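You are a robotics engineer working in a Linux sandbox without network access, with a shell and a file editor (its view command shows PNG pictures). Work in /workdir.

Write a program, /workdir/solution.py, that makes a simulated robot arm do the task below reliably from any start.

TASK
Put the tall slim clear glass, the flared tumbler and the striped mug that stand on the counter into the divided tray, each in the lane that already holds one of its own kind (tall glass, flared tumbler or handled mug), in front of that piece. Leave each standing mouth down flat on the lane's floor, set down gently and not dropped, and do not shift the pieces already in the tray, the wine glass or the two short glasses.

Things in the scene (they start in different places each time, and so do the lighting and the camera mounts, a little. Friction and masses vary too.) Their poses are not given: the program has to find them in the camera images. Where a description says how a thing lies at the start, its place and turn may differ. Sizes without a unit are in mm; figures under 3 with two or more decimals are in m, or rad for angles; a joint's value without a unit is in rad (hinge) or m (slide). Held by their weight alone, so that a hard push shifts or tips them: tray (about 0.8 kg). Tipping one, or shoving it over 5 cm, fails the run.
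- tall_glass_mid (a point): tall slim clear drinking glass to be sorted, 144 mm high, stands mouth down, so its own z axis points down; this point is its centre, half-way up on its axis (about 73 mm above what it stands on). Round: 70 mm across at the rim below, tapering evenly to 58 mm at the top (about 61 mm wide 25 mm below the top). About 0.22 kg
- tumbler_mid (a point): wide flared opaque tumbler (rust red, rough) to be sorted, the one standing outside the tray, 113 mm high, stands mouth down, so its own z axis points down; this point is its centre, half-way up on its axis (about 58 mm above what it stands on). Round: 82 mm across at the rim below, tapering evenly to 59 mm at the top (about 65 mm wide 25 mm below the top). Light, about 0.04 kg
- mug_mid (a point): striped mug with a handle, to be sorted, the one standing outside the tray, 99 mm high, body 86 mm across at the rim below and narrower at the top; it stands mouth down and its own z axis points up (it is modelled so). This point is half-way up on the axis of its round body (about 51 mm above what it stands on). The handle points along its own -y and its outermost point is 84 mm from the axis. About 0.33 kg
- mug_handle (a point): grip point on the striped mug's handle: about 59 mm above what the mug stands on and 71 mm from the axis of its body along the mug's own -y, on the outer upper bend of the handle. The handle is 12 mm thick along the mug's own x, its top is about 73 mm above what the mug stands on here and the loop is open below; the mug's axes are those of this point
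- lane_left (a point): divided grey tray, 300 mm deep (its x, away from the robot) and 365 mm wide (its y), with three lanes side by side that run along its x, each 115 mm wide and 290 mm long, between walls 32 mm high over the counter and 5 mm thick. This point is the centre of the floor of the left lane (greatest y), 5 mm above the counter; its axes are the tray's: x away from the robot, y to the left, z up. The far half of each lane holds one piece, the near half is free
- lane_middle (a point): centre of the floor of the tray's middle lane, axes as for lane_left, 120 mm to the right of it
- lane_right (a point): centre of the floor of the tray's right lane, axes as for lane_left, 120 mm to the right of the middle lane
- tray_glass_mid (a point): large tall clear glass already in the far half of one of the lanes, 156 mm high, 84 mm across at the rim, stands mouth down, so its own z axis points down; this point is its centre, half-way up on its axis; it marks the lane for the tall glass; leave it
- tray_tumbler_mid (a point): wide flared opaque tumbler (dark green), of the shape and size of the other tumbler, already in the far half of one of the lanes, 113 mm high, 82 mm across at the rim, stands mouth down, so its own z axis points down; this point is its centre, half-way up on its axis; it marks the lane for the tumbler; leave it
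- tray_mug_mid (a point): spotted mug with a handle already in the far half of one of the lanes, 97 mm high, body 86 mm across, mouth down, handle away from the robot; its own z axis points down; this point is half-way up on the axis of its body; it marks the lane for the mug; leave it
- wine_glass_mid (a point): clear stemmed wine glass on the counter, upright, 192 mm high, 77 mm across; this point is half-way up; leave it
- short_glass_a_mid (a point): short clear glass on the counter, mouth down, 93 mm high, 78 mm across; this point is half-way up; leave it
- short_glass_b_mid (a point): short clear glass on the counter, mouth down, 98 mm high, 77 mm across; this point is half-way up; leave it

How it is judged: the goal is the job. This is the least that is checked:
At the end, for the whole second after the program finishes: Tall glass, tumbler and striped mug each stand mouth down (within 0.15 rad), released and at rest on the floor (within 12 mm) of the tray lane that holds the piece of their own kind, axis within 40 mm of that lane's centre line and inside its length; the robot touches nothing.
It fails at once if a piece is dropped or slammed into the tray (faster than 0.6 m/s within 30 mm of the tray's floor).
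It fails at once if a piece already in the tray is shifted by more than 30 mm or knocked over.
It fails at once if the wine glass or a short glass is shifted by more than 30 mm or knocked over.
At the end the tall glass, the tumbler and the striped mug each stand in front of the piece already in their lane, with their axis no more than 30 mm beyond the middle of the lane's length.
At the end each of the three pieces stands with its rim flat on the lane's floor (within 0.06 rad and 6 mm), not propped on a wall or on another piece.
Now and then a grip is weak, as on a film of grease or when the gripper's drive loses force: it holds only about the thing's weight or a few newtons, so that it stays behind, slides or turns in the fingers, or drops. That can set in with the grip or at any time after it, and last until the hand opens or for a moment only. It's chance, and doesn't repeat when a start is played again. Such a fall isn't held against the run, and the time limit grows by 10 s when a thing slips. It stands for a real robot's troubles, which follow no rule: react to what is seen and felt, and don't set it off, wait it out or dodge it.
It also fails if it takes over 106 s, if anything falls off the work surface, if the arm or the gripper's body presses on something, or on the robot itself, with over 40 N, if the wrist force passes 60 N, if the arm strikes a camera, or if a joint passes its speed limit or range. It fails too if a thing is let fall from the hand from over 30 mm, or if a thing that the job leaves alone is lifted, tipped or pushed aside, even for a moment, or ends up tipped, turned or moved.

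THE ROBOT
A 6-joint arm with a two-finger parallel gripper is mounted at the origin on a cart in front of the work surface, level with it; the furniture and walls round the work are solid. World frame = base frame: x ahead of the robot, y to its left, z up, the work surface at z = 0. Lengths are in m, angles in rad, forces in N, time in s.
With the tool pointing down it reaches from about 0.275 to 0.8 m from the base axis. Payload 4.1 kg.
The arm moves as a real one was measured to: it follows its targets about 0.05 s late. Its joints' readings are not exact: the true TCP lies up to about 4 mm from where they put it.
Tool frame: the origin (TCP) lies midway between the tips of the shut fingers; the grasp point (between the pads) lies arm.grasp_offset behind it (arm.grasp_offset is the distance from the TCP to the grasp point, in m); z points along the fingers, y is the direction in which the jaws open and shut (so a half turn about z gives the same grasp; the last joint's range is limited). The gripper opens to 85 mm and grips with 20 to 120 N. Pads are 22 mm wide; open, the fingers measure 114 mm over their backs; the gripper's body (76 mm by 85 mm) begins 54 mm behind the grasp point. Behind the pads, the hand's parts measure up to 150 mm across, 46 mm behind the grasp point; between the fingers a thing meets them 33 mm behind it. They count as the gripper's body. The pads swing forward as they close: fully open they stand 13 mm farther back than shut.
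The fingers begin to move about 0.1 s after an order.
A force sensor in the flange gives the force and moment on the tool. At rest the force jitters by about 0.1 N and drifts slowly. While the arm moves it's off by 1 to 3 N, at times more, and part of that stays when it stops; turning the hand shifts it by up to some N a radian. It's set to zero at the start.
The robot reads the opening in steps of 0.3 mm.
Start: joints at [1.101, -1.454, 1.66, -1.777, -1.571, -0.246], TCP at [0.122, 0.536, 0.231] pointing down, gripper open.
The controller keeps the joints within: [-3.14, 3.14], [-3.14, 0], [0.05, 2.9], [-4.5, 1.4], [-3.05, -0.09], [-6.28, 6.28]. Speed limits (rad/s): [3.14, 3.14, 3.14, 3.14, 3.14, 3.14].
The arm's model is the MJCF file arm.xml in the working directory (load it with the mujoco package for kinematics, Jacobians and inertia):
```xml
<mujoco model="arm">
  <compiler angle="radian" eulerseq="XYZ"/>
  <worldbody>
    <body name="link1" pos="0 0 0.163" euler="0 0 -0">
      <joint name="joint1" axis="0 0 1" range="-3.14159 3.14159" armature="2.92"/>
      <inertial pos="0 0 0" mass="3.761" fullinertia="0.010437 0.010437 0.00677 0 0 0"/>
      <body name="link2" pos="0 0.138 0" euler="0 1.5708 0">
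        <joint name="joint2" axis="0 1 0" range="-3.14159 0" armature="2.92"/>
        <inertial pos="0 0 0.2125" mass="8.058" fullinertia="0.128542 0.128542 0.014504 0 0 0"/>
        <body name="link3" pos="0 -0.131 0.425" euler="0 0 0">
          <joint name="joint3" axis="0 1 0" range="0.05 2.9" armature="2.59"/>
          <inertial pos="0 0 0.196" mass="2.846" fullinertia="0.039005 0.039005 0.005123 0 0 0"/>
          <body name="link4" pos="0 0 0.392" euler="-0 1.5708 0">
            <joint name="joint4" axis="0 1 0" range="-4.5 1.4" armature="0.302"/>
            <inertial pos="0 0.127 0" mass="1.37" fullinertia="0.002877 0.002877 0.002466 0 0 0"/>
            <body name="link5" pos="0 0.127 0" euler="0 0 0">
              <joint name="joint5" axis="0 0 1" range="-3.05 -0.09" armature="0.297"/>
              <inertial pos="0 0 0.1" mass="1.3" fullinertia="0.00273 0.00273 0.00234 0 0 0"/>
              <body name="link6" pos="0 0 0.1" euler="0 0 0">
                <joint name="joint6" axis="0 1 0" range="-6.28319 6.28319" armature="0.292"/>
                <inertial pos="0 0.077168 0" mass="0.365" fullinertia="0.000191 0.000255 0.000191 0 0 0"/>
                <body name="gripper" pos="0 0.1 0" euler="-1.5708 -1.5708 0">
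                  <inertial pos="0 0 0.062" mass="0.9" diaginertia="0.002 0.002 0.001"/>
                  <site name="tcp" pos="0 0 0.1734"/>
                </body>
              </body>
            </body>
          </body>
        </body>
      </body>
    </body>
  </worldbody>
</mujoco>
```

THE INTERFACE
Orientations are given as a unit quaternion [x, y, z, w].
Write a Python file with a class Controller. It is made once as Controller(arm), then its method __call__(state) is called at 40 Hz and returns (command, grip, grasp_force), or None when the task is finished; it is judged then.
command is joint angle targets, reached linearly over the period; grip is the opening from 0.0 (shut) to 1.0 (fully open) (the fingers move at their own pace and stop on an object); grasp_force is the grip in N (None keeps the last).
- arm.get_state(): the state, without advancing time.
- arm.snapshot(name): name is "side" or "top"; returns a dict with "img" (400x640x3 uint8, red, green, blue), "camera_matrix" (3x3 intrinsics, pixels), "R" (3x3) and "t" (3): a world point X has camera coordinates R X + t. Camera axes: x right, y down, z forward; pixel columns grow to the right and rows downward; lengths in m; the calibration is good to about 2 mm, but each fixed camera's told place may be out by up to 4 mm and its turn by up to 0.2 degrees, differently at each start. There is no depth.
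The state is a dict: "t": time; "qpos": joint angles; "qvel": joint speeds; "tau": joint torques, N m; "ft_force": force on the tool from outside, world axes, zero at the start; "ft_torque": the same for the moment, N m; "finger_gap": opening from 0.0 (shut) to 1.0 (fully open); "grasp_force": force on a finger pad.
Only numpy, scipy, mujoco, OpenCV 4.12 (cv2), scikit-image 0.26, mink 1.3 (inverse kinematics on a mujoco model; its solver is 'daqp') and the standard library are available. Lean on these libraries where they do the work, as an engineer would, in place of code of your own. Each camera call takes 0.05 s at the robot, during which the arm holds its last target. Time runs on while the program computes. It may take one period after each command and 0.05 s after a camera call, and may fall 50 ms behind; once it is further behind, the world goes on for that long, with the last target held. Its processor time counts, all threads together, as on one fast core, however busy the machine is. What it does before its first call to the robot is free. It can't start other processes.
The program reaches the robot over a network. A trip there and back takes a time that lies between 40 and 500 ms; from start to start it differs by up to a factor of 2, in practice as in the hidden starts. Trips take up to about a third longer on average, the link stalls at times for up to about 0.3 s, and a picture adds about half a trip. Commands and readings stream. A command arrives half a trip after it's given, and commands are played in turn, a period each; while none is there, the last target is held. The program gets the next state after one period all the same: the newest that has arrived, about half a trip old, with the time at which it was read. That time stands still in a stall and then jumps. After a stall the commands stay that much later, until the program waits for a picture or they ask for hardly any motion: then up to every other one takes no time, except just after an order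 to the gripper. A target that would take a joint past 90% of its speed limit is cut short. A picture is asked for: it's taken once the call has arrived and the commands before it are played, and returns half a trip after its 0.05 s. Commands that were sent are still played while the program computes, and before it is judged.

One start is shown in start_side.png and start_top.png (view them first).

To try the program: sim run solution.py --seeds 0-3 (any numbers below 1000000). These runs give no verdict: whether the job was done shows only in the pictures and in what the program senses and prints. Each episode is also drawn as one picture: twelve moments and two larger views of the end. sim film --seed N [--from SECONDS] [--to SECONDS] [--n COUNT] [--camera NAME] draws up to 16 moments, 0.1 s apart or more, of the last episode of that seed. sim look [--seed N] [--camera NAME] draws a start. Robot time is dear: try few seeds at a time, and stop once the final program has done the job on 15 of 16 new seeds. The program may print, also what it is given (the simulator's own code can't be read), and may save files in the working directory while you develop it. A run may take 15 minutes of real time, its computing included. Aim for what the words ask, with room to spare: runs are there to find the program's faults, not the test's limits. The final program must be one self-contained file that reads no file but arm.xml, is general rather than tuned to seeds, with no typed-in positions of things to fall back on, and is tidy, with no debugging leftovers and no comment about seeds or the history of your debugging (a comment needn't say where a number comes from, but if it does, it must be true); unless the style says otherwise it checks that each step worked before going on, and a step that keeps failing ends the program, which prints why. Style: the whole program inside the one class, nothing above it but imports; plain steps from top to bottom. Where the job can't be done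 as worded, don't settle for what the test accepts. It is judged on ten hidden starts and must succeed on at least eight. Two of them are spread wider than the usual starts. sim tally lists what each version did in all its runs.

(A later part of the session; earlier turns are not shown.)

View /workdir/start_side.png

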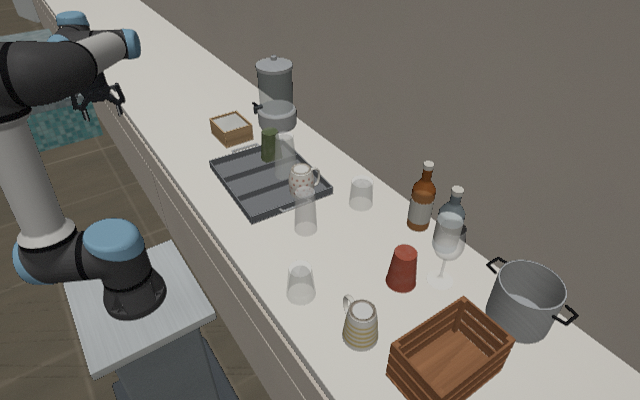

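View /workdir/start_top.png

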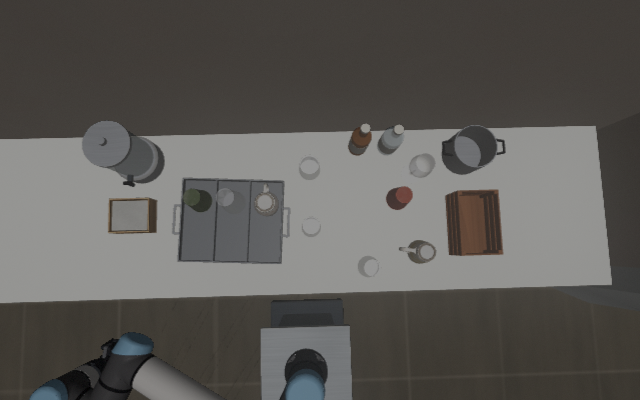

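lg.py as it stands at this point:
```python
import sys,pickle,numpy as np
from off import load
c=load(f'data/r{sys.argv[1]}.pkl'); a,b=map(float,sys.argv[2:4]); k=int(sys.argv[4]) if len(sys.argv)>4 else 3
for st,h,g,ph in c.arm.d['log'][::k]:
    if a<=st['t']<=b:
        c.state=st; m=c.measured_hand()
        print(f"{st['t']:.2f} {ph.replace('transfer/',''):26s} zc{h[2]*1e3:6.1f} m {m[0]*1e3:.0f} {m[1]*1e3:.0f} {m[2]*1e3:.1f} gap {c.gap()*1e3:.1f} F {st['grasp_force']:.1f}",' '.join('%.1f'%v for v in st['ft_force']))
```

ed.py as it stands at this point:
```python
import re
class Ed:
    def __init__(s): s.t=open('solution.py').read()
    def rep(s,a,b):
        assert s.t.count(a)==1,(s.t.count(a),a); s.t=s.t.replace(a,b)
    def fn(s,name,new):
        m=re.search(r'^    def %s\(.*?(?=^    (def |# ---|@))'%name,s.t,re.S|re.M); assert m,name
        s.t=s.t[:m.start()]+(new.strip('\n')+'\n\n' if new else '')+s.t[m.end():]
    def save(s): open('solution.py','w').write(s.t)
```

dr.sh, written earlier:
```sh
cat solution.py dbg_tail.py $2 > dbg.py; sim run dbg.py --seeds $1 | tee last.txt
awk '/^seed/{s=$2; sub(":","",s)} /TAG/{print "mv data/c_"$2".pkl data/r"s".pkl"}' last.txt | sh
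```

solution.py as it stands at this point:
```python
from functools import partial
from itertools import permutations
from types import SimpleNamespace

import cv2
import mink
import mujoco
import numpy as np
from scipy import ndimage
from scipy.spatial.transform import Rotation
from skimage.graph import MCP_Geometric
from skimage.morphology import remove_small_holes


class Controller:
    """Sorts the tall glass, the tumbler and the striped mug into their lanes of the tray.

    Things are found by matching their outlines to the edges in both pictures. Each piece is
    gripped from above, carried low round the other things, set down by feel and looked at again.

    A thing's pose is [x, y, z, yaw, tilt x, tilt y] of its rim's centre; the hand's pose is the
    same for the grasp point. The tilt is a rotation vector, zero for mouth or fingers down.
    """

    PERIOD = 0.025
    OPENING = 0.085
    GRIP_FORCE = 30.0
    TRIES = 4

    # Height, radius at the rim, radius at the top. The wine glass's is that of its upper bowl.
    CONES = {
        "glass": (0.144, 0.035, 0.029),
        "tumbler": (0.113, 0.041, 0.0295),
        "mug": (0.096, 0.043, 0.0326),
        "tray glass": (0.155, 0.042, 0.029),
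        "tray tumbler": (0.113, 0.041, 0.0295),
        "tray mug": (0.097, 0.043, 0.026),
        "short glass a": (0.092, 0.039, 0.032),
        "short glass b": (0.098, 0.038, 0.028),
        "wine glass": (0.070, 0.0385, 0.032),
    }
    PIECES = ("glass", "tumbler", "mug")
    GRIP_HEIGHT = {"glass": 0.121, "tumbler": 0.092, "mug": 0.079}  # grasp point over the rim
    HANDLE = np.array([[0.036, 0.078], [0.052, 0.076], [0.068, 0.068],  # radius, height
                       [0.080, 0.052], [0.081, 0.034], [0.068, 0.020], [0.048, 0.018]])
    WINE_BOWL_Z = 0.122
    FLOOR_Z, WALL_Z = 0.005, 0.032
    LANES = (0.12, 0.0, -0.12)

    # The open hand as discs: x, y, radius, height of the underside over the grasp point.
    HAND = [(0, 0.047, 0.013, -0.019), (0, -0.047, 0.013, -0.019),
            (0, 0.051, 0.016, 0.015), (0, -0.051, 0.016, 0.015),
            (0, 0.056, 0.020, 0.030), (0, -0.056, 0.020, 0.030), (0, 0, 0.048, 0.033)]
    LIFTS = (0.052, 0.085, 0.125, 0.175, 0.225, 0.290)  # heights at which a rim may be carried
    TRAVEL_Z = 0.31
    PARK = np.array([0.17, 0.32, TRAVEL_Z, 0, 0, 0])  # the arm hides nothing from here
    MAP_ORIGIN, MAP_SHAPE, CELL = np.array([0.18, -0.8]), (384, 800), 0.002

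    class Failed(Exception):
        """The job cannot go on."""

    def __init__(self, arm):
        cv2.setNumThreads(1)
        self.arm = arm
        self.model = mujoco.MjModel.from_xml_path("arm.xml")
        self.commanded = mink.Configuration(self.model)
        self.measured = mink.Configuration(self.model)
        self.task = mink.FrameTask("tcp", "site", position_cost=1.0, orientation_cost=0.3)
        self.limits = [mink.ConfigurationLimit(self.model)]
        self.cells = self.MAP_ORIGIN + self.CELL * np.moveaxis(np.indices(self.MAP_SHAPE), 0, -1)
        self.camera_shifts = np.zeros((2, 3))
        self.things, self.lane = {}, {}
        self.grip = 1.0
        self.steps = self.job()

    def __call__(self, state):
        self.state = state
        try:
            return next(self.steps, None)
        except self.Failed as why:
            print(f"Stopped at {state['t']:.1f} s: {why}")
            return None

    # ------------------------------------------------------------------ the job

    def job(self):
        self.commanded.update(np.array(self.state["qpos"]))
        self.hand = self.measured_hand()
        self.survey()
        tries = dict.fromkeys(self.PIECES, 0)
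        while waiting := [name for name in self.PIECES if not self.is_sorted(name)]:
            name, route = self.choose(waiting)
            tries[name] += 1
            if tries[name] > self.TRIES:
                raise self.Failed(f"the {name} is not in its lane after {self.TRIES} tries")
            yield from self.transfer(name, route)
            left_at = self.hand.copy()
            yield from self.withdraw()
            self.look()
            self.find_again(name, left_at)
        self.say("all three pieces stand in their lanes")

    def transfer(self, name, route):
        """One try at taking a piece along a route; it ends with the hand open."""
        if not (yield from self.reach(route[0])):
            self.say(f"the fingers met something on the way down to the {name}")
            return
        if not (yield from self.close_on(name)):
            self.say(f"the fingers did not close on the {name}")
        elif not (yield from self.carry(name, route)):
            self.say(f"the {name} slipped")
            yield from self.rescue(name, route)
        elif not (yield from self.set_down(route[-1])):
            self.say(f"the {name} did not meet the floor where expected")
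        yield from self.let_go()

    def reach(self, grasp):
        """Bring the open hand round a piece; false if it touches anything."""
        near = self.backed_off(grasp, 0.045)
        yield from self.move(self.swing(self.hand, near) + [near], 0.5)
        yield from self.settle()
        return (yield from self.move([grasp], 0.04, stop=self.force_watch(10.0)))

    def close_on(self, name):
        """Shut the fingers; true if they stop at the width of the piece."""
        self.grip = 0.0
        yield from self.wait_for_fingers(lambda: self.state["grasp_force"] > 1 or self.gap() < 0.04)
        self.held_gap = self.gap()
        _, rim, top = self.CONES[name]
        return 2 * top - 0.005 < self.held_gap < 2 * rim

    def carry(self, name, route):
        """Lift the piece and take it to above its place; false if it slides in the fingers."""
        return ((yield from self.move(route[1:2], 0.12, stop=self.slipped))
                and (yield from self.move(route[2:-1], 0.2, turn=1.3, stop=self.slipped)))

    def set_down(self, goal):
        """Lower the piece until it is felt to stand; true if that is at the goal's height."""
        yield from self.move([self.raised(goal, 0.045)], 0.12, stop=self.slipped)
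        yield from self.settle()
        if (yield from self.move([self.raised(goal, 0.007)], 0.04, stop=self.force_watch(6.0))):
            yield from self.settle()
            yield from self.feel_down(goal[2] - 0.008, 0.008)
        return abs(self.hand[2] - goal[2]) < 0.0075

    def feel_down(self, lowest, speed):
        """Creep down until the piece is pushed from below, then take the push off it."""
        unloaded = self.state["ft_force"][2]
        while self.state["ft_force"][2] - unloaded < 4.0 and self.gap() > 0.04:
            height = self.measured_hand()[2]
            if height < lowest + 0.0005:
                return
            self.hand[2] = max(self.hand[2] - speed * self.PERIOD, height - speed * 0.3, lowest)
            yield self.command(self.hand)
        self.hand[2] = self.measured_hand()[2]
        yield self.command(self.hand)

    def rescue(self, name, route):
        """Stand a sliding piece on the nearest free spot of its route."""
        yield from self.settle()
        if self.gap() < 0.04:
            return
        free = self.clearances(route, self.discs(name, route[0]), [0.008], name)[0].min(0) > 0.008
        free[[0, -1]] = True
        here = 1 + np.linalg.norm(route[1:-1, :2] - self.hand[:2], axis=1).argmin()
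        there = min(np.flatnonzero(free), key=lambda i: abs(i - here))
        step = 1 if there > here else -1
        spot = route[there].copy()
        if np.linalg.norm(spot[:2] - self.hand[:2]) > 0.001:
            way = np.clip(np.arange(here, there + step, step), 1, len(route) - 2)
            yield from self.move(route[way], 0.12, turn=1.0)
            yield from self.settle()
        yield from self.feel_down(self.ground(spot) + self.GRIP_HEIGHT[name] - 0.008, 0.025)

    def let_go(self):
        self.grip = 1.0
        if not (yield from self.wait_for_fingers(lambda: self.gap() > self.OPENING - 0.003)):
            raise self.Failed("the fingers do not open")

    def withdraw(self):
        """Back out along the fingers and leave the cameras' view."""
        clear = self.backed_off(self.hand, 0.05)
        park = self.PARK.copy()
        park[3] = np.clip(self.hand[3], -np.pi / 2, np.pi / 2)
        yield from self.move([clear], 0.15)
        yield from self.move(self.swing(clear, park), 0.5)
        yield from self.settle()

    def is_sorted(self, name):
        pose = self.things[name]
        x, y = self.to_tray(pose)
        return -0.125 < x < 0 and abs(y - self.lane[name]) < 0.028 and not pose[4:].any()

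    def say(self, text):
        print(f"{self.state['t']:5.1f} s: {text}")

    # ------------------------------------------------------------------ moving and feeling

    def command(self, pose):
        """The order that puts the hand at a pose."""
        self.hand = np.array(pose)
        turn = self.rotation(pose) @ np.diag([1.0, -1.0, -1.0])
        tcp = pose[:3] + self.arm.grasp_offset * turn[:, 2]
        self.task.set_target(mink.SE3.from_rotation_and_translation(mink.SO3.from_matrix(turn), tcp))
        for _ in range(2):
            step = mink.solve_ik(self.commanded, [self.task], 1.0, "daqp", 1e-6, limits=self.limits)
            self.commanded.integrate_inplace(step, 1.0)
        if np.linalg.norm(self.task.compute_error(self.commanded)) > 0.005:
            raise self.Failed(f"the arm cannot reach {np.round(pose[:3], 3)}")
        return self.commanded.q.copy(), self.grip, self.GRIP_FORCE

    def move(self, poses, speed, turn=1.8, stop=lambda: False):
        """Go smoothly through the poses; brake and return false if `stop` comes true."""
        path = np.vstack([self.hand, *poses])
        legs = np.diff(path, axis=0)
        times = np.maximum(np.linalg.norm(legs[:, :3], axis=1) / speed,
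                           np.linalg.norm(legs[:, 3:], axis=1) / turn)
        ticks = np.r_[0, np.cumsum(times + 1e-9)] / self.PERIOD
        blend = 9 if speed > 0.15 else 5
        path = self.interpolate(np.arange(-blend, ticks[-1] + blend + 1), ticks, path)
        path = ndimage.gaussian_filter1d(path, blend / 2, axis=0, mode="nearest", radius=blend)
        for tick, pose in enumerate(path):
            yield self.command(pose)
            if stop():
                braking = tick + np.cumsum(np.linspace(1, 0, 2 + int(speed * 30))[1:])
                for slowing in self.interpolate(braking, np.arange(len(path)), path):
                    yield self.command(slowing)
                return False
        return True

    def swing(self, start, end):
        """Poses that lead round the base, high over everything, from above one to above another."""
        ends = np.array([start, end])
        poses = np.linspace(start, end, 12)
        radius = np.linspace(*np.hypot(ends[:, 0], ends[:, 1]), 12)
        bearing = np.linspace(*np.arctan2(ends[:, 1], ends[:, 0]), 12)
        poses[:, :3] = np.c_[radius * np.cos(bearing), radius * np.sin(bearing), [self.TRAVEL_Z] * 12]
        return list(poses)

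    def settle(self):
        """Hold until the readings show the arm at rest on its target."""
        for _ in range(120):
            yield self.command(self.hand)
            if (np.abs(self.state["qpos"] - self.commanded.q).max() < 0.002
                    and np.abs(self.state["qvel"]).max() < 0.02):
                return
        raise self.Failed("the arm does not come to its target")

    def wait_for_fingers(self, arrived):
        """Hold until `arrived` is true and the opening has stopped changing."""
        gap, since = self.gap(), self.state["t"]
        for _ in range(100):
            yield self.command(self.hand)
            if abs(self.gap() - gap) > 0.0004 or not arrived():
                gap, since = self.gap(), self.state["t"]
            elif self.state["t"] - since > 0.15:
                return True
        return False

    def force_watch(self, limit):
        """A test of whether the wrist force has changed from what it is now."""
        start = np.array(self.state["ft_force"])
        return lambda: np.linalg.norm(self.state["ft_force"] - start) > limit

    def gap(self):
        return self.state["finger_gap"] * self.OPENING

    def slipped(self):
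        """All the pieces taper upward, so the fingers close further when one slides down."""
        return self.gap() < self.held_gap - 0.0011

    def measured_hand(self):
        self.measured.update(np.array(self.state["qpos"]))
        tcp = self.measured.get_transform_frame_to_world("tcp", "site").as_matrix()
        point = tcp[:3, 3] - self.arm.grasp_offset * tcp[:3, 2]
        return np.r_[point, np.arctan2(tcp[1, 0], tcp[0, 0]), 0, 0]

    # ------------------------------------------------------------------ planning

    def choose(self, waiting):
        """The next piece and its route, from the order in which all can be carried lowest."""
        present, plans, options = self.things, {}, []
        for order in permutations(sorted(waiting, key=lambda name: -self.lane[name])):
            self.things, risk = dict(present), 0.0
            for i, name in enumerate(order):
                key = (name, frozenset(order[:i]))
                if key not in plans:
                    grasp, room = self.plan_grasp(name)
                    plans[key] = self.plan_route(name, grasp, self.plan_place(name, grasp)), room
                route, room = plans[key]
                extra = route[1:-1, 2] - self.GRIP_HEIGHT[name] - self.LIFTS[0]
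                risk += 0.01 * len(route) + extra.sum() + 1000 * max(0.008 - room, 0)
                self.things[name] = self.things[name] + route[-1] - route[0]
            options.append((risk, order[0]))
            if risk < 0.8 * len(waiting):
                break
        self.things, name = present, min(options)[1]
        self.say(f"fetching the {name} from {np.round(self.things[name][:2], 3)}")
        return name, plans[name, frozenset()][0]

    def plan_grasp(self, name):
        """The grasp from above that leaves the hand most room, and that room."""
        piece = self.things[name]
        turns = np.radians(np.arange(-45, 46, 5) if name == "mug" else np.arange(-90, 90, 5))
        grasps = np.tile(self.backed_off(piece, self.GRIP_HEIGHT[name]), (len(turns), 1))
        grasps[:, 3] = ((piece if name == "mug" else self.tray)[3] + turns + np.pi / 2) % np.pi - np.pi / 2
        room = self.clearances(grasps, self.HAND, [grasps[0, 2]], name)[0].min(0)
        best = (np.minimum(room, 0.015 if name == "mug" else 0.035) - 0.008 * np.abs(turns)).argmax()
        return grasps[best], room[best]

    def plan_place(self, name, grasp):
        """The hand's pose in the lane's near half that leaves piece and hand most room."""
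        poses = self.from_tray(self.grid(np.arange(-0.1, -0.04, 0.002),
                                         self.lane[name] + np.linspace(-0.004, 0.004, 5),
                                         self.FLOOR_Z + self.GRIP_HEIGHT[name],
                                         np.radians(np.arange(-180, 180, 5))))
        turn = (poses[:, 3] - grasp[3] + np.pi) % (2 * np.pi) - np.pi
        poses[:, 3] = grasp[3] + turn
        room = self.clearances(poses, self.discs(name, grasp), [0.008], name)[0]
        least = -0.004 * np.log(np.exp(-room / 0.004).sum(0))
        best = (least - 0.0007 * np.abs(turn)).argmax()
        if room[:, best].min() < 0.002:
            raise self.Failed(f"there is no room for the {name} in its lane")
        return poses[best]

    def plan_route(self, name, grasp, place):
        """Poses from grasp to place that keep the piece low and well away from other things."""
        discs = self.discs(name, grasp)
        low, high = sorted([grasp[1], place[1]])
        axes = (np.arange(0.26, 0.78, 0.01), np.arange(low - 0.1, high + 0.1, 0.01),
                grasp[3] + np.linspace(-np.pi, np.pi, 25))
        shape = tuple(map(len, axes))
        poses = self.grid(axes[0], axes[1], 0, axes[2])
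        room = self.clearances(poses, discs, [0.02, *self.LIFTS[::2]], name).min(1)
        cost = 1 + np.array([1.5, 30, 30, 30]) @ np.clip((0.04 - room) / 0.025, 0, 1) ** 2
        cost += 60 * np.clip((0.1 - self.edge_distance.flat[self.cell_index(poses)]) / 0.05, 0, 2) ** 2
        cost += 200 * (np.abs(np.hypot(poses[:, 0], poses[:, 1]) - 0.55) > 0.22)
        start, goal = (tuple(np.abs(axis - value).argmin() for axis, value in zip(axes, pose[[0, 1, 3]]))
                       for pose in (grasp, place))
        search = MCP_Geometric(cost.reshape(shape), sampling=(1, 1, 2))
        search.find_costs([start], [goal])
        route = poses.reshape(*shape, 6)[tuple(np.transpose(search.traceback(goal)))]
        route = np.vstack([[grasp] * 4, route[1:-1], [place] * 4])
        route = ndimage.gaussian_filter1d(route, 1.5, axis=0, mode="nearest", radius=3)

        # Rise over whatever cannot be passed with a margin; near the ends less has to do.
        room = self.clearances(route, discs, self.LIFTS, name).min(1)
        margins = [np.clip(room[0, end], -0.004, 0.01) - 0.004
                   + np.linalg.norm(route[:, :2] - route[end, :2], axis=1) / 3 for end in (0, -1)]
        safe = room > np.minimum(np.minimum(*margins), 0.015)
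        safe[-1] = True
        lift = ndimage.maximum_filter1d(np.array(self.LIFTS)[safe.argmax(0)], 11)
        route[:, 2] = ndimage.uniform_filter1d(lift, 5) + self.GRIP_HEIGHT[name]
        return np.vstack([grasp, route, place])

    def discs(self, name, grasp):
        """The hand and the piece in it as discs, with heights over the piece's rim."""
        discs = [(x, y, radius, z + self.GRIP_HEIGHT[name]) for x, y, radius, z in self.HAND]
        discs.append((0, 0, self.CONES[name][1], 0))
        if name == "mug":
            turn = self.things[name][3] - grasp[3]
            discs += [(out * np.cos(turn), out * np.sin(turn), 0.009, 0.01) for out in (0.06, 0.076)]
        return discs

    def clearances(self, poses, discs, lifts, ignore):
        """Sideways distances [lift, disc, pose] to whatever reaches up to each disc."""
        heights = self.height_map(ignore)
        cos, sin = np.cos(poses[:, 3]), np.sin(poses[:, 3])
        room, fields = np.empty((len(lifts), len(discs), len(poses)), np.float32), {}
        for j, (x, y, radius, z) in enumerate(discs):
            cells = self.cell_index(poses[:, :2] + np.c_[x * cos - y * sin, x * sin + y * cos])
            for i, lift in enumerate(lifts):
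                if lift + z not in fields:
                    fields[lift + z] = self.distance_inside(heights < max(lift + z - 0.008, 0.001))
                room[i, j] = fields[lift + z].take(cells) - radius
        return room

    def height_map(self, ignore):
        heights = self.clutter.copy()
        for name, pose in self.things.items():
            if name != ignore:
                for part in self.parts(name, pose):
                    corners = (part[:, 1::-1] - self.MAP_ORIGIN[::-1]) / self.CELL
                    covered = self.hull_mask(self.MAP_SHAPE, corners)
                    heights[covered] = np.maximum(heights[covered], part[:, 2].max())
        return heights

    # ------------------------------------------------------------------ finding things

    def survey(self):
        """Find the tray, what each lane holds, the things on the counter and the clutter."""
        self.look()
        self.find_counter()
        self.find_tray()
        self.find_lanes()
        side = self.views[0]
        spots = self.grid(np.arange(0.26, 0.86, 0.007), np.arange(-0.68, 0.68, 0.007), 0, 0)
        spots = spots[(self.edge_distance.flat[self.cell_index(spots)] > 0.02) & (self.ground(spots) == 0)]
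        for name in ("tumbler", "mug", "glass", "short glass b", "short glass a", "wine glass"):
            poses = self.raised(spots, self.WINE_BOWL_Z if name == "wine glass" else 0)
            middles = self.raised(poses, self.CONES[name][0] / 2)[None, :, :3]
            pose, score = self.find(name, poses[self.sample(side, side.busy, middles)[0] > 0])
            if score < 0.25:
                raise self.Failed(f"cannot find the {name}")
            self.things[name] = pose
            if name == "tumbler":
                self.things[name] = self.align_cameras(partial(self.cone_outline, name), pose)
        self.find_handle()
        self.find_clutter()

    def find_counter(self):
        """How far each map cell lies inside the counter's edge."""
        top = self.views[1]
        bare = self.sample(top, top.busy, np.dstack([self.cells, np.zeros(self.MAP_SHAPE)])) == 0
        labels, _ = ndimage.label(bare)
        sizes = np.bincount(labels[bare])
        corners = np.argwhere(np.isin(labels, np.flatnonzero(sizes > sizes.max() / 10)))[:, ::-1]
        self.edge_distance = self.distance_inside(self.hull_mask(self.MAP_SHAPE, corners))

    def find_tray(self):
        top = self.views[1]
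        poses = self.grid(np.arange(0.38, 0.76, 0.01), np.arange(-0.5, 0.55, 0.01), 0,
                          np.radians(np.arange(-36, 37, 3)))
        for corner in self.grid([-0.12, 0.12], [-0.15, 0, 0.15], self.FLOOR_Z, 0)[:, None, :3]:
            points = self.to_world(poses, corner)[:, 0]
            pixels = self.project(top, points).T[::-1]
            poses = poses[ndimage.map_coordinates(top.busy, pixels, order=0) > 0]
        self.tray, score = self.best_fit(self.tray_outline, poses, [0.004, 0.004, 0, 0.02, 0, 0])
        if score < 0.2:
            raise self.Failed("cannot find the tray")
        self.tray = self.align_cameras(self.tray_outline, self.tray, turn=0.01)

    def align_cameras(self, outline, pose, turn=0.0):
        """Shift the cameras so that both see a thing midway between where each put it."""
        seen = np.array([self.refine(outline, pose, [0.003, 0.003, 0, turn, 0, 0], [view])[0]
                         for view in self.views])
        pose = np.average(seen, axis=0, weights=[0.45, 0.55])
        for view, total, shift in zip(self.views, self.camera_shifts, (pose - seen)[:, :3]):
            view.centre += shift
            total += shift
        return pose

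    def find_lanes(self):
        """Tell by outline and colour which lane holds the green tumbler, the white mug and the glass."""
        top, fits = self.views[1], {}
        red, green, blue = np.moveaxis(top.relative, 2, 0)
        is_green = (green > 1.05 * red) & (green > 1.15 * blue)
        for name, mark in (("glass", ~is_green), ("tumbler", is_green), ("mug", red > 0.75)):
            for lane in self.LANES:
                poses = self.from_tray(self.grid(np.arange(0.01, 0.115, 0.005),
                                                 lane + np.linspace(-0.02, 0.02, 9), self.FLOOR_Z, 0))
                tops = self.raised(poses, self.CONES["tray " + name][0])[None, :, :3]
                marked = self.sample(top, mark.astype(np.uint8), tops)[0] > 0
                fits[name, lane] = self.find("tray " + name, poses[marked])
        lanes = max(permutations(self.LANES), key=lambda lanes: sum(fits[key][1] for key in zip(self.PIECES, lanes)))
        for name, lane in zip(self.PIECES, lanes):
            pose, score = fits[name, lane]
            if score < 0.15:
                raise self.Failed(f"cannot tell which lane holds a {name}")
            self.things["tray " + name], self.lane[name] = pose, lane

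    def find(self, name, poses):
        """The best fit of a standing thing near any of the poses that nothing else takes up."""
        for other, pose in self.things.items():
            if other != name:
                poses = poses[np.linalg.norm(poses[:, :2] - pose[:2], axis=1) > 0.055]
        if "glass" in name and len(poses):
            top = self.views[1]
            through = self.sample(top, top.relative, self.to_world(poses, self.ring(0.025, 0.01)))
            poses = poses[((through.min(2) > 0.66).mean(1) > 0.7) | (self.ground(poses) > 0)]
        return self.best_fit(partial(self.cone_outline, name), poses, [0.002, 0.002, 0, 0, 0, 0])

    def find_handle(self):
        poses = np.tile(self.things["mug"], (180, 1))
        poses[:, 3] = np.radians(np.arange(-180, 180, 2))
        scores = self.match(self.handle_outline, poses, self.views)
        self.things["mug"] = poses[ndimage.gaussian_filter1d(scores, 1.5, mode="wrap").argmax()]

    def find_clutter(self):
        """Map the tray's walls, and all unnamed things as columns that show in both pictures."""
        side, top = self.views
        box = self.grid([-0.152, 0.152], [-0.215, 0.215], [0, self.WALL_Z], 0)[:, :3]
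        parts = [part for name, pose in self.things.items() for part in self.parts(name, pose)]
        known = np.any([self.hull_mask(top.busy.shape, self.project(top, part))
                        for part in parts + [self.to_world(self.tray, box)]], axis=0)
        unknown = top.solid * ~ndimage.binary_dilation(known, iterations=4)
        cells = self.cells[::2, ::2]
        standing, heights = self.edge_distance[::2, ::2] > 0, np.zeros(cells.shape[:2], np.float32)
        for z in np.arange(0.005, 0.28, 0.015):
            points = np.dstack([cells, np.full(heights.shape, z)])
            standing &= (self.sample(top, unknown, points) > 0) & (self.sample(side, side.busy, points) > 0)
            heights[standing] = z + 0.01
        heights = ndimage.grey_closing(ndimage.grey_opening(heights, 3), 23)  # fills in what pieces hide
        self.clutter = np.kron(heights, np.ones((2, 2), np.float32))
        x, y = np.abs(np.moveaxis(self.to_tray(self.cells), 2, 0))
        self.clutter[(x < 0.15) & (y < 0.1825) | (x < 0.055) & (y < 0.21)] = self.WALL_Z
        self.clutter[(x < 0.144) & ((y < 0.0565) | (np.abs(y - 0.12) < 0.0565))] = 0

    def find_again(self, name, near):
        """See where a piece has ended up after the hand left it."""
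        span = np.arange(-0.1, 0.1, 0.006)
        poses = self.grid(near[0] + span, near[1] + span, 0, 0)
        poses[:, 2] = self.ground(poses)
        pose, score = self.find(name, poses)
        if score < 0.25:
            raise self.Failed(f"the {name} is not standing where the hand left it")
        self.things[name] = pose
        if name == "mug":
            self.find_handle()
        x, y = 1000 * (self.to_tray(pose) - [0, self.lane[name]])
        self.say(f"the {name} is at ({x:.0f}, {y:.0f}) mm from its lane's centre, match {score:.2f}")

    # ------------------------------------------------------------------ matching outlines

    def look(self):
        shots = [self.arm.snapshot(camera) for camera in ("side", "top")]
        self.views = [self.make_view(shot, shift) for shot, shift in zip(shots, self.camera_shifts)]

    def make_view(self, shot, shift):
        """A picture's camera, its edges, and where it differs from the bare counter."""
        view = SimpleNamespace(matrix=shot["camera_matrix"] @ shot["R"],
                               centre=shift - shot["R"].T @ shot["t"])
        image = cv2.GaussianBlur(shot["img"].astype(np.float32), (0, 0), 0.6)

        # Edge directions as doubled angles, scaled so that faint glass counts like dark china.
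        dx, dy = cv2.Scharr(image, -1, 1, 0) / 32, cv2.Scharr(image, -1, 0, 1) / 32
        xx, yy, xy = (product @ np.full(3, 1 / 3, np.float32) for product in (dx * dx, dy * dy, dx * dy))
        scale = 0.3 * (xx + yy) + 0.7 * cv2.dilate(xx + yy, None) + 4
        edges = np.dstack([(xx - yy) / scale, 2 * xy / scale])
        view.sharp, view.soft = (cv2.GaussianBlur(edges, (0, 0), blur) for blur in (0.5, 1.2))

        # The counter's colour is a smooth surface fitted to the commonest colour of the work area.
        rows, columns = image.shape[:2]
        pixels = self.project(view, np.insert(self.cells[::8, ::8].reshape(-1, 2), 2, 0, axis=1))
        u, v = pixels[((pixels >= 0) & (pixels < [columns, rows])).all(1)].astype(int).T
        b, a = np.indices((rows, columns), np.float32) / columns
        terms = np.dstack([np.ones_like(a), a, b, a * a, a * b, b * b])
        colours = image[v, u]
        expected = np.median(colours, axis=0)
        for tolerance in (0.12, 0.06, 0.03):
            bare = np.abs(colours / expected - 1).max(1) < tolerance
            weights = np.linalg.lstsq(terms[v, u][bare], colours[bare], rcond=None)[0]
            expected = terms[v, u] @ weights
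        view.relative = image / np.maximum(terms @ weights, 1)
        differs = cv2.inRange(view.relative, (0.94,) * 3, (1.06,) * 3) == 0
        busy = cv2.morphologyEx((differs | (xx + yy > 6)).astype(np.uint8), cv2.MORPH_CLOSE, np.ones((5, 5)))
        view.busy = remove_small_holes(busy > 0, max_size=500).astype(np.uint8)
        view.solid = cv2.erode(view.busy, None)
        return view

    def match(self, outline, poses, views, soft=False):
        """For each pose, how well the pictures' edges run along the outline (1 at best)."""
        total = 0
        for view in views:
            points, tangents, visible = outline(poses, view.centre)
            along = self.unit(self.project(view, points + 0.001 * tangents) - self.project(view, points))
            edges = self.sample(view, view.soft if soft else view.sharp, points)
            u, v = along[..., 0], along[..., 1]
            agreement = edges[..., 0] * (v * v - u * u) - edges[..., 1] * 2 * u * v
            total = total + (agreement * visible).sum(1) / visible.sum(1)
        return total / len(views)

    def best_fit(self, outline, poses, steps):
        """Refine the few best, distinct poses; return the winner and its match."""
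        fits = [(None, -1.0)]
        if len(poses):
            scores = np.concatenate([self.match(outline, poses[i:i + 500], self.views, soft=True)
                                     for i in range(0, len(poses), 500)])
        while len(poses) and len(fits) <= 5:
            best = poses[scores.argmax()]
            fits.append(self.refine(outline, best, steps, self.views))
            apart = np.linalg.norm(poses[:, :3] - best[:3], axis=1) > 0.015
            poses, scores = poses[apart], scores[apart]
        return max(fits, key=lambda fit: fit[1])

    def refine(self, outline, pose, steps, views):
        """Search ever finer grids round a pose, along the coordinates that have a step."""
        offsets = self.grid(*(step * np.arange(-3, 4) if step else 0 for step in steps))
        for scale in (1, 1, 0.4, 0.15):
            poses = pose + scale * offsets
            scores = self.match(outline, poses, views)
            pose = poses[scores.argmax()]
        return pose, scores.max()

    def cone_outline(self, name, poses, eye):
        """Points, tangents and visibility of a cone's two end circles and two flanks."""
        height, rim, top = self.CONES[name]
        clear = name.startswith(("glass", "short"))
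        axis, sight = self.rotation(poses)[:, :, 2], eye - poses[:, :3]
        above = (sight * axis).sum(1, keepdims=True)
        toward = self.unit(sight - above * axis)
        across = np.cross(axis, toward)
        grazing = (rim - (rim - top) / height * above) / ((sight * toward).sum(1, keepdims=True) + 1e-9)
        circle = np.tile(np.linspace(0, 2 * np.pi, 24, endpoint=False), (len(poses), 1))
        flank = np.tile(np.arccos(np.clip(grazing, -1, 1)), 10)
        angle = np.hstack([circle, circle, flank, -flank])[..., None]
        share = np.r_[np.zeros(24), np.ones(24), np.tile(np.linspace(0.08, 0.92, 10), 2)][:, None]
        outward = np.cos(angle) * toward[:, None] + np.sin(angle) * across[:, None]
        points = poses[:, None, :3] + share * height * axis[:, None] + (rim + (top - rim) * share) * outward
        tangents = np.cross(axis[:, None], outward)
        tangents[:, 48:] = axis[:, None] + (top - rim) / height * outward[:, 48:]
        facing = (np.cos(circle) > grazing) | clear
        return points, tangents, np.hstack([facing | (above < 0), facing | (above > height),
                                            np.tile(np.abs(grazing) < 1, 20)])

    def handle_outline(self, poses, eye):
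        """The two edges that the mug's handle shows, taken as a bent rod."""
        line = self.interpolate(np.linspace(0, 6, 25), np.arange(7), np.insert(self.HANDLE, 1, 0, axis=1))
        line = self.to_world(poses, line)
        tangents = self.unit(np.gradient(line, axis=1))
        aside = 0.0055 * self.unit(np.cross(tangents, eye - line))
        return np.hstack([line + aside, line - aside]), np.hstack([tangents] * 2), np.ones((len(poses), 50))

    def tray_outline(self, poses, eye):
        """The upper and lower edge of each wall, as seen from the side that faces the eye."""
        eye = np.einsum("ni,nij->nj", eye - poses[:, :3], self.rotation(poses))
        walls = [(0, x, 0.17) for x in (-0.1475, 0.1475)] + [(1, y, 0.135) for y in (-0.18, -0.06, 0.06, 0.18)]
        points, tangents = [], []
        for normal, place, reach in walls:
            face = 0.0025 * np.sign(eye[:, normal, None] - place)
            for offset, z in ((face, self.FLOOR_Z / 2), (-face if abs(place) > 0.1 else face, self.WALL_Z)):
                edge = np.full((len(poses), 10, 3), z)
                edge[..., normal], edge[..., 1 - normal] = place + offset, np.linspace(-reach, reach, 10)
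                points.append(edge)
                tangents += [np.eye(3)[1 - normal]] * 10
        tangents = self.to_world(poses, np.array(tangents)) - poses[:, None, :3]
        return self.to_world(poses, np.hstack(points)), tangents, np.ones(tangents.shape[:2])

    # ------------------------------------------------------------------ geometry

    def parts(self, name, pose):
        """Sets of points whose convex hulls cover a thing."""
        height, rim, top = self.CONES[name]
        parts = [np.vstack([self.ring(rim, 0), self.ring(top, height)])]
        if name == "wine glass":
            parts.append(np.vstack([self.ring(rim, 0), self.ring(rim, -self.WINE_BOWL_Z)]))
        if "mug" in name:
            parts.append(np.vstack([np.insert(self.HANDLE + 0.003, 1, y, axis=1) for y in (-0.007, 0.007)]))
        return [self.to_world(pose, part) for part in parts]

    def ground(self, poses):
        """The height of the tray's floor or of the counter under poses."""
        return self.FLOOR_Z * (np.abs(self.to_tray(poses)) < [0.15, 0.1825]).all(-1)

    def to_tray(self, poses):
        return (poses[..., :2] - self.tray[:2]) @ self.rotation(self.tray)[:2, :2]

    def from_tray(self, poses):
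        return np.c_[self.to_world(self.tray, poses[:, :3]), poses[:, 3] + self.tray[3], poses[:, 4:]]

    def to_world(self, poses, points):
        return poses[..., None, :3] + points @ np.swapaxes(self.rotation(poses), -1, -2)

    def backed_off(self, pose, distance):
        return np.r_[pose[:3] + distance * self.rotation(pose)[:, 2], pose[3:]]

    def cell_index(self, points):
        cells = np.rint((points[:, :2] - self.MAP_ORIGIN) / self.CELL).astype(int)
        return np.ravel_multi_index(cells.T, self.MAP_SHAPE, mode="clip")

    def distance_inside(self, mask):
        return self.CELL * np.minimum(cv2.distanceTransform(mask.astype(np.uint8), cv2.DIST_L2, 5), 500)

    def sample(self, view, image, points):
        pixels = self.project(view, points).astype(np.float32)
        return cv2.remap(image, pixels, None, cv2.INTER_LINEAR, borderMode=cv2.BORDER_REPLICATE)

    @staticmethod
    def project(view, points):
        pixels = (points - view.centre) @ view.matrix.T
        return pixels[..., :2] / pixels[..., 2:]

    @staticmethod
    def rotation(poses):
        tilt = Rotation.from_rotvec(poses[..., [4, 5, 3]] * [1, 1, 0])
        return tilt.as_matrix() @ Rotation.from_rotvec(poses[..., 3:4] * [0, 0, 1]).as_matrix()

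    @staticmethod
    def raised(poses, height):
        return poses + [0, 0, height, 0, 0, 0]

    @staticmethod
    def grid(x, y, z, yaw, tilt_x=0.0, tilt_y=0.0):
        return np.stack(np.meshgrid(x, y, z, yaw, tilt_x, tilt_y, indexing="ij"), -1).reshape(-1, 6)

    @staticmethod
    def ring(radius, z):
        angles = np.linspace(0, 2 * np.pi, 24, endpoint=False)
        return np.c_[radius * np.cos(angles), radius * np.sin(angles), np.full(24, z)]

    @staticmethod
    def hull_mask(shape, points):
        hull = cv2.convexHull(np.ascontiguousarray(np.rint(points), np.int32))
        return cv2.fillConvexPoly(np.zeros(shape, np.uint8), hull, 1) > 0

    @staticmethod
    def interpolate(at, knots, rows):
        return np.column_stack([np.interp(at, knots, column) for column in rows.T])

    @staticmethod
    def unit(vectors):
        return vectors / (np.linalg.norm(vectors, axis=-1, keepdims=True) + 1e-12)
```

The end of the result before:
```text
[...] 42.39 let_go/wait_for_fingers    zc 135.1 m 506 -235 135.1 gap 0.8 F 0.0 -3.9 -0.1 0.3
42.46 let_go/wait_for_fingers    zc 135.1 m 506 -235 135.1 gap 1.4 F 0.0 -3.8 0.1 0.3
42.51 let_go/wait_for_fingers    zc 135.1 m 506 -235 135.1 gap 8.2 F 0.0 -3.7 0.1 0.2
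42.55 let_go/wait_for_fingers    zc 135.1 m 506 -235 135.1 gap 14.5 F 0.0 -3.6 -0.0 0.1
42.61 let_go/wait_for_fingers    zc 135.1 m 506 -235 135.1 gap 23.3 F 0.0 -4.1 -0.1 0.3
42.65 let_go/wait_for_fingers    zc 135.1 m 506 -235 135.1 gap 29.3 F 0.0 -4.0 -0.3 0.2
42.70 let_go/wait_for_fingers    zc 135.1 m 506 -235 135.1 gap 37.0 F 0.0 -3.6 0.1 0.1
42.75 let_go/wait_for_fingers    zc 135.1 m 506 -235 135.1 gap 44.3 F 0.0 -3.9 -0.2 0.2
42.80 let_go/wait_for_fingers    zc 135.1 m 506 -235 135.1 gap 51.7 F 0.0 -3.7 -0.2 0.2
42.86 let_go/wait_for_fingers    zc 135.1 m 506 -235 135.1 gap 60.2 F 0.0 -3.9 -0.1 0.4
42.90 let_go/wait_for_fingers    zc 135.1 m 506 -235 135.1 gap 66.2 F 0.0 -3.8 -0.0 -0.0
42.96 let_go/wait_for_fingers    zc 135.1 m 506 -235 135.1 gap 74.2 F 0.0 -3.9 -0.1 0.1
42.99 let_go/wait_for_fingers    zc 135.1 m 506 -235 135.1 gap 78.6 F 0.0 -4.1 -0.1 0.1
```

```bash
cd /workdir; python lg.py 1 11.97 12.15 1; cat > e2.py <<'E'
from ed import Ed
e=Ed()
e.rep("self.set_down(route[-1])","self.set_down(name, route[-1])")
e.fn('set_down','''
    def set_down(self, name, goal):
        """Lower the piece until it is felt to stand; true if that is near the goal's height."""
        height, rim, top = self.CONES[name]
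        yield from self.settle()
        touched = self.force_watch(6.0)
        sag = max(self.held_gap - self.gap() + 0.0003, 0) * height / (2 * (rim - top))
        for above, speed in ((0.05, 0.1), (0.008 + sag, 0.035)):
            if self.hand[2] > goal[2] + above and not (touched() or self.slipped()):
                yield from self.move([self.raised(goal, above)], speed, stop=lambda: touched() or self.slipped())
        yield from self.settle()
        if not touched():
            yield from self.feel_down(goal[2] - 0.008)
        return self.gap() > 0.04 and -0.007 < self.hand[2] - goal[2] < 0.008 + sag
''')
e.fn('feel_down','''
    def feel_down(self, lowest):
        """Creep down until the piece is pushed from below, then take the push off it."""
        unloaded = self.state["ft_force"][2]
        for _ in range(600):
            height = self.measured_hand()[2]
            if self.state["ft_force"][2] - unloaded > 3.0 or self.gap() < 0.04 or height < lowest + 0.0005:
                break
            # The target leads the late readings only a little, which bounds the force of a firm grip.
            lead = 0.008 if self.grip_is_weak() else 0.0015
            self.hand[2] = max(self.hand[2] - lead * self.PERIOD / 0.25, height - lead, lowest)
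            yield self.command(self.hand)
        self.hand[2] = height
        yield self.command(self.hand)
''')
e.rep("- 0.008, 0.025)","- 0.008)")
e.fn('slipped','''
    def grip_is_weak(self):
        return self.state["grasp_force"] < self.GRIP_FORCE / 3

    def slipped(self):
        """All the pieces taper upward, so the fingers close further when one slides down."""
        return self.grip_is_weak() or self.gap() < self.held_gap - 0.0012
''')
e.save()
E
python e2.py; time sh dr.sh 2-9
```

```text
12.00 carry/move                 zc 173.0 m 370 32 172.9 gap 58.8 F 33.1 -2.9 -1.0 -2.3
12.03 carry/move                 zc 173.0 m 370 37 172.9 gap 58.8 F 33.1 -2.9 -0.5 -1.7
12.05 carry/move                 zc 173.0 m 370 42 172.9 gap 58.8 F 33.1 -3.2 -0.3 -1.8
12.07 carry/move                 zc 173.0 m 370 46 172.9 gap 58.8 F 26.2 -3.4 0.3 -0.8
12.10 carry/move                 zc 173.0 m 370 51 172.9 gap 58.3 F 39.7 -2.6 -0.7 -2.8
12.12 carry/move                 zc 173.0 m 370 55 172.9 gap 58.3 F 39.6 -3.1 -0.6 -2.5
12.15 carry/move                 zc 173.0 m 370 60 172.9 gap 58.3 F 39.6 -3.6 -0.2 -2.3
seed 2: ran (56.84 s, 5.75 s of it while the program computed)
  peaks (forces smoothed over 0.04 s; joint_speed as a share of its limit): {'wrist_N': 22.9, 'joint_speed': 0.49}
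  printed:
      0.0 s: fetching the mug from [ 0.399 -0.448]
     10.8 s:   gap 69.2 F 31.0 ft [-1.6  1.8 10.1]
     21.0 s:   aim [-84. 120.] dz 0.8 gap 69.0
     23.9 s: the mug is at (-89, 5) mm from its lane's centre, match 0.43
     23.9 s: fetching the glass from [ 0.597 -0.365]
     29.9 s:   gap 58.0 F 32.7 ft [-2.3 -0.8  6.1]
     38.4 s:   aim [-86.   0.] dz 0.1 gap 58.0
     41.4 s: the glass is at (-89, 7) mm from its lane's centre, match 0.38
     41.4 s: fetching the tumbler from [ 0.472 -0.155]
     46.4 s:   gap 62.1 F 30.9 ft [-3.9  0.7  9.4]
     52.0 s:   aim [ -74. -120.] dz 0.6 gap 62.1
     55.0 s: the tumbler is at (-75, 7) mm from its lane's centre, match 0.65
     55.0 s: all three pieces stand in their lanes
    TAG 301509
seed 3: ran (56.49 s, 5.31 s of it while the program computed)
  peaks (forces smoothed over 0.04 s; joint_speed as a share of its limit): {'wrist_N': 22.23, 'joint_speed': 0.48}
  printed:
      0.0 s: fetching the tumbler from [ 0.578 -0.256]
      9.9 s:   gap 62.7 F 32.2 ft [-1.  -1.2  5.8]
     17.1 s:   aim [-54.   0.] dz 0.4 gap 62.7
     20.1 s: the tumbler is at (-56, -2) mm from its lane's centre, match 0.57
     20.1 s: fetching the glass from [ 0.484 -0.107]
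     25.5 s:   gap 58.6 F 30.6 ft [-2.7  1.2  8.4]
     31.7 s:   aim [ -58. -120.] dz 0.5 gap 58.6
     34.8 s: the glass is at (-59, -2) mm from its lane's centre, match 0.43
     34.8 s: fetching the mug from [ 0.481 -0.394]
     40.4 s:   gap 69.2 F 30.9 ft [-4.4 -0.9 10. ]
     51.2 s:   aim [-88. 120.] dz 1.4 gap 69.0
     54.5 s: the mug is at (-90, -2) mm from its lane's centre, match 0.34
     54.5 s: all three pieces stand in their lanes
    TAG 275183
seed 4: ran (54.64 s, 3.51 s of it while the program computed)
  peaks (forces smoothed over 0.04 s; joint_speed as a share of its limit): {'wrist_N': 20.55, 'joint_speed': 0.46}
  printed:
      0.0 s: fetching the glass from [ 0.49  -0.069]
      8.3 s:   gap 58.3 F 30.6 ft [-1.8  4.8  8.5]
     15.2 s:   aim [-80. 120.] dz 1.0 gap 58.3
     18.2 s: the glass is at (-80, -0) mm from its lane's centre, match 0.33
     18.2 s: fetching the mug from [ 0.563 -0.438]
     24.4 s:   gap 68.4 F 36.5 ft [-0.3  3.6  8.9]
     33.5 s:   aim [-46.   0.] dz 0.9 gap 68.2
     36.7 s: the mug is at (-46, -3) mm from its lane's centre, match 0.34
     36.7 s: fetching the tumbler from [ 0.588 -0.279]
     42.4 s:   gap 62.4 F 33.0 ft [0.  3.7 5.9]
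     49.4 s:   aim [ -70. -120.] dz 0.2 gap 62.4
     52.5 s: the tumbler is at (-71, 3) mm from its lane's centre, match 0.62
     52.5 s: all three pieces stand in their lanes
    TAG 602926
seed 5: ran (55.33 s, 3.76 s of it while the program computed)
  peaks (forces smoothed over 0.04 s; joint_speed as a share of its limit): {'wrist_N': 18.51, 'joint_speed': 0.64}
  printed:
      0.0 s: fetching the tumbler from [ 0.567 -0.142]
      8.6 s:   gap 62.4 F 31.9 ft [ 1.1 -0.1  7.2]
     16.8 s:   aim [-68. 120.] dz 0.9 gap 62.4
     19.9 s: the tumbler is at (-70, 3) mm from its lane's centre, match 0.58
     19.9 s: fetching the glass from [ 0.422 -0.332]
     25.6 s:   gap 58.8 F 31.4 ft [ 0.2 -0.1  8.5]
     34.1 s:   aim [-66.  -0.] dz 0.9 gap 58.8
     37.4 s: the glass is at (-68, 2) mm from its lane's centre, match 0.40
     37.4 s: fetching the mug from [ 0.649 -0.232]
     43.1 s:   gap 69.2 F 32.1 ft [-0.9  0.1 10. ]
     50.0 s:   aim [ -42. -122.] dz 1.0 gap 69.0
     53.3 s: the mug is at (-45, 2) mm from its lane's centre, match 0.39
     53.3 s: all three pieces stand in their lanes
    TAG 769408
seed 6: ran (54.03 s, 3.64 s of it while the program computed)
  peaks (forces smoothed over 0.04 s; joint_speed as a share of its limit): {'wrist_N': 17.56, 'joint_speed': 0.46}
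  printed:
      0.0 s: fetching the mug from [ 0.462 -0.33 ]
      8.7 s:   gap 69.2 F 30.8 ft [-1.4  0.5 13.6]
     19.0 s:   aim [-88. 120.] dz 1.5 gap 69.0
     22.0 s: the mug is at (-93, 1) mm from its lane's centre, match 0.40
     22.0 s: fetching the glass from [ 0.464 -0.04 ]
     26.8 s:   gap 58.6 F 30.8 ft [-0.9 -2.2  9.1]
     33.4 s:   aim [-62.   0.] dz 0.8 gap 58.3
     36.3 s: the glass is at (-64, 3) mm from its lane's centre, match 0.31
     36.3 s: fetching the tumbler from [ 0.642 -0.295]
     41.7 s:   gap 62.7 F 33.6 ft [ 1.5 -3.2  4.8]
     49.0 s:   aim [ -42. -120.] dz 0.2 gap 62.7
     52.2 s: the tumbler is at (-44, 5) mm from its lane's centre, match 0.62
     52.2 s: all three pieces stand in their lanes
    TAG 798183
seed 7: ran (57.77 s, 3.58 s of it while the program computed)
  peaks (forces smoothed over 0.04 s; joint_speed as a share of its limit): {'wrist_N': 19.26, 'joint_speed': 0.46}
  printed:
      0.0 s: fetching the mug from [ 0.465 -0.454]
      9.3 s:   gap 69.2 F 31.9 ft [-0.8  0.9  9.4]
     20.6 s:   aim [-86. 120.] dz 0.8 gap 69.0
     23.6 s: the mug is at (-94, -0) mm from its lane's centre, match 0.41
     23.6 s: fetching the tumbler from [ 0.664 -0.202]
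     29.4 s:   gap 62.1 F 33.6 ft [ 0.2 -1.6  4.5]
     37.9 s:   aim [-54.   0.] dz 0.0 gap 62.1
     40.9 s: the tumbler is at (-57, 2) mm from its lane's centre, match 0.59
     40.9 s: fetching the glass from [ 0.472 -0.06 ]
     46.1 s:   gap 58.0 F 31.0 ft [-0.6 -3.6  3.1]
     52.5 s:   aim [ -86. -120.] dz 2.5 gap 57.8
     55.6 s: the glass is at (-88, 6) mm from its lane's centre, match 0.46
     55.6 s: all three pieces stand in their lanes
    TAG 107602
seed 8: ran (58.63 s, 3.75 s of it while the program computed)
  peaks (forces smoothed over 0.04 s; joint_speed as a share of its limit): {'wrist_N': 19.06, 'joint_speed': 0.5}
  printed:
      0.0 s: fetching the mug from [ 0.665 -0.191]
      8.8 s:   gap 69.2 F 33.2 ft [-3.   2.9  6.9]
     21.4 s:   aim [-88. 120.] dz 0.9 gap 69.0
     24.4 s: the mug is at (-90, 1) mm from its lane's centre, match 0.45
     24.4 s: fetching the glass from [ 0.466 -0.387]
     30.3 s:   gap 58.6 F 34.3 ft [-0.6  4.5  4.1]
     38.7 s:   aim [-54.   0.] dz 0.5 gap 58.6
     41.8 s: the glass is at (-57, -1) mm from its lane's centre, match 0.39
     41.8 s: fetching the tumbler from [ 0.554 -0.169]
     47.0 s:   gap 61.9 F 31.4 ft [-2.7  5.3  7. ]
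     53.2 s:   aim [ -58. -120.] dz 0.6 gap 61.9
     56.6 s: the tumbler is at (-60, -1) mm from its lane's centre, match 0.65
     56.6 s: all three pieces stand in their lanes
    TAG 337062
seed 9: ran (53.92 s, 4.7 s of it while the program computed)
  peaks (forces smoothed over 0.04 s; joint_speed as a share of its limit): {'wrist_N': 19.73, 'joint_speed': 0.66}
  printed:
      0.0 s: fetching the tumbler from [ 0.467 -0.207]
      9.4 s:   gap 61.9 F 30.7 ft [-4.2 -0.2  9.2]
     16.0 s:   aim [-64.   0.] dz 0.8 gap 61.6
     18.9 s: the tumbler is at (-65, 4) mm from its lane's centre, match 0.62
     18.9 s: fetching the glass from [ 0.402 -0.439]
     24.9 s:   gap 58.8 F 32.3 ft [-4.9 -2.6  4.4]
     34.2 s:   aim [-60. 120.] dz 0.6 gap 58.6
     37.2 s: the glass is at (-64, 0) mm from its lane's centre, match 0.35
     37.2 s: fetching the mug from [ 0.653 -0.108]
     42.3 s:   gap 69.2 F 31.3 ft [-2.8 -2.1 11.3]
     48.9 s:   aim [ -48. -122.] dz 1.1 gap 69.0
     52.0 s: the mug is at (-51, 4) mm from its lane's centre, match 0.50
     52.0 s: all three pieces stand in their lanes
    TAG 796884
seed 2 drawn, picture: /workdir/pics/film_18_2.png
seed 3 drawn, picture: /workdir/pics/film_18_3.png
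seed 4 drawn, picture: /workdir/pics/film_18_4.png
seed 5 drawn, picture: /workdir/pics/film_18_5.png
seed 6 drawn, picture: /workdir/pics/film_18_6.png
seed 7 drawn, picture: /workdir/pics/film_18_7.png
seed 8 drawn, picture: /workdir/pics/film_18_8.png
seed 9 drawn, picture: /workdir/pics/film_18_9.png
8 run

real	2m10.450s
user	0m0.050s
sys	0m0.013s
```

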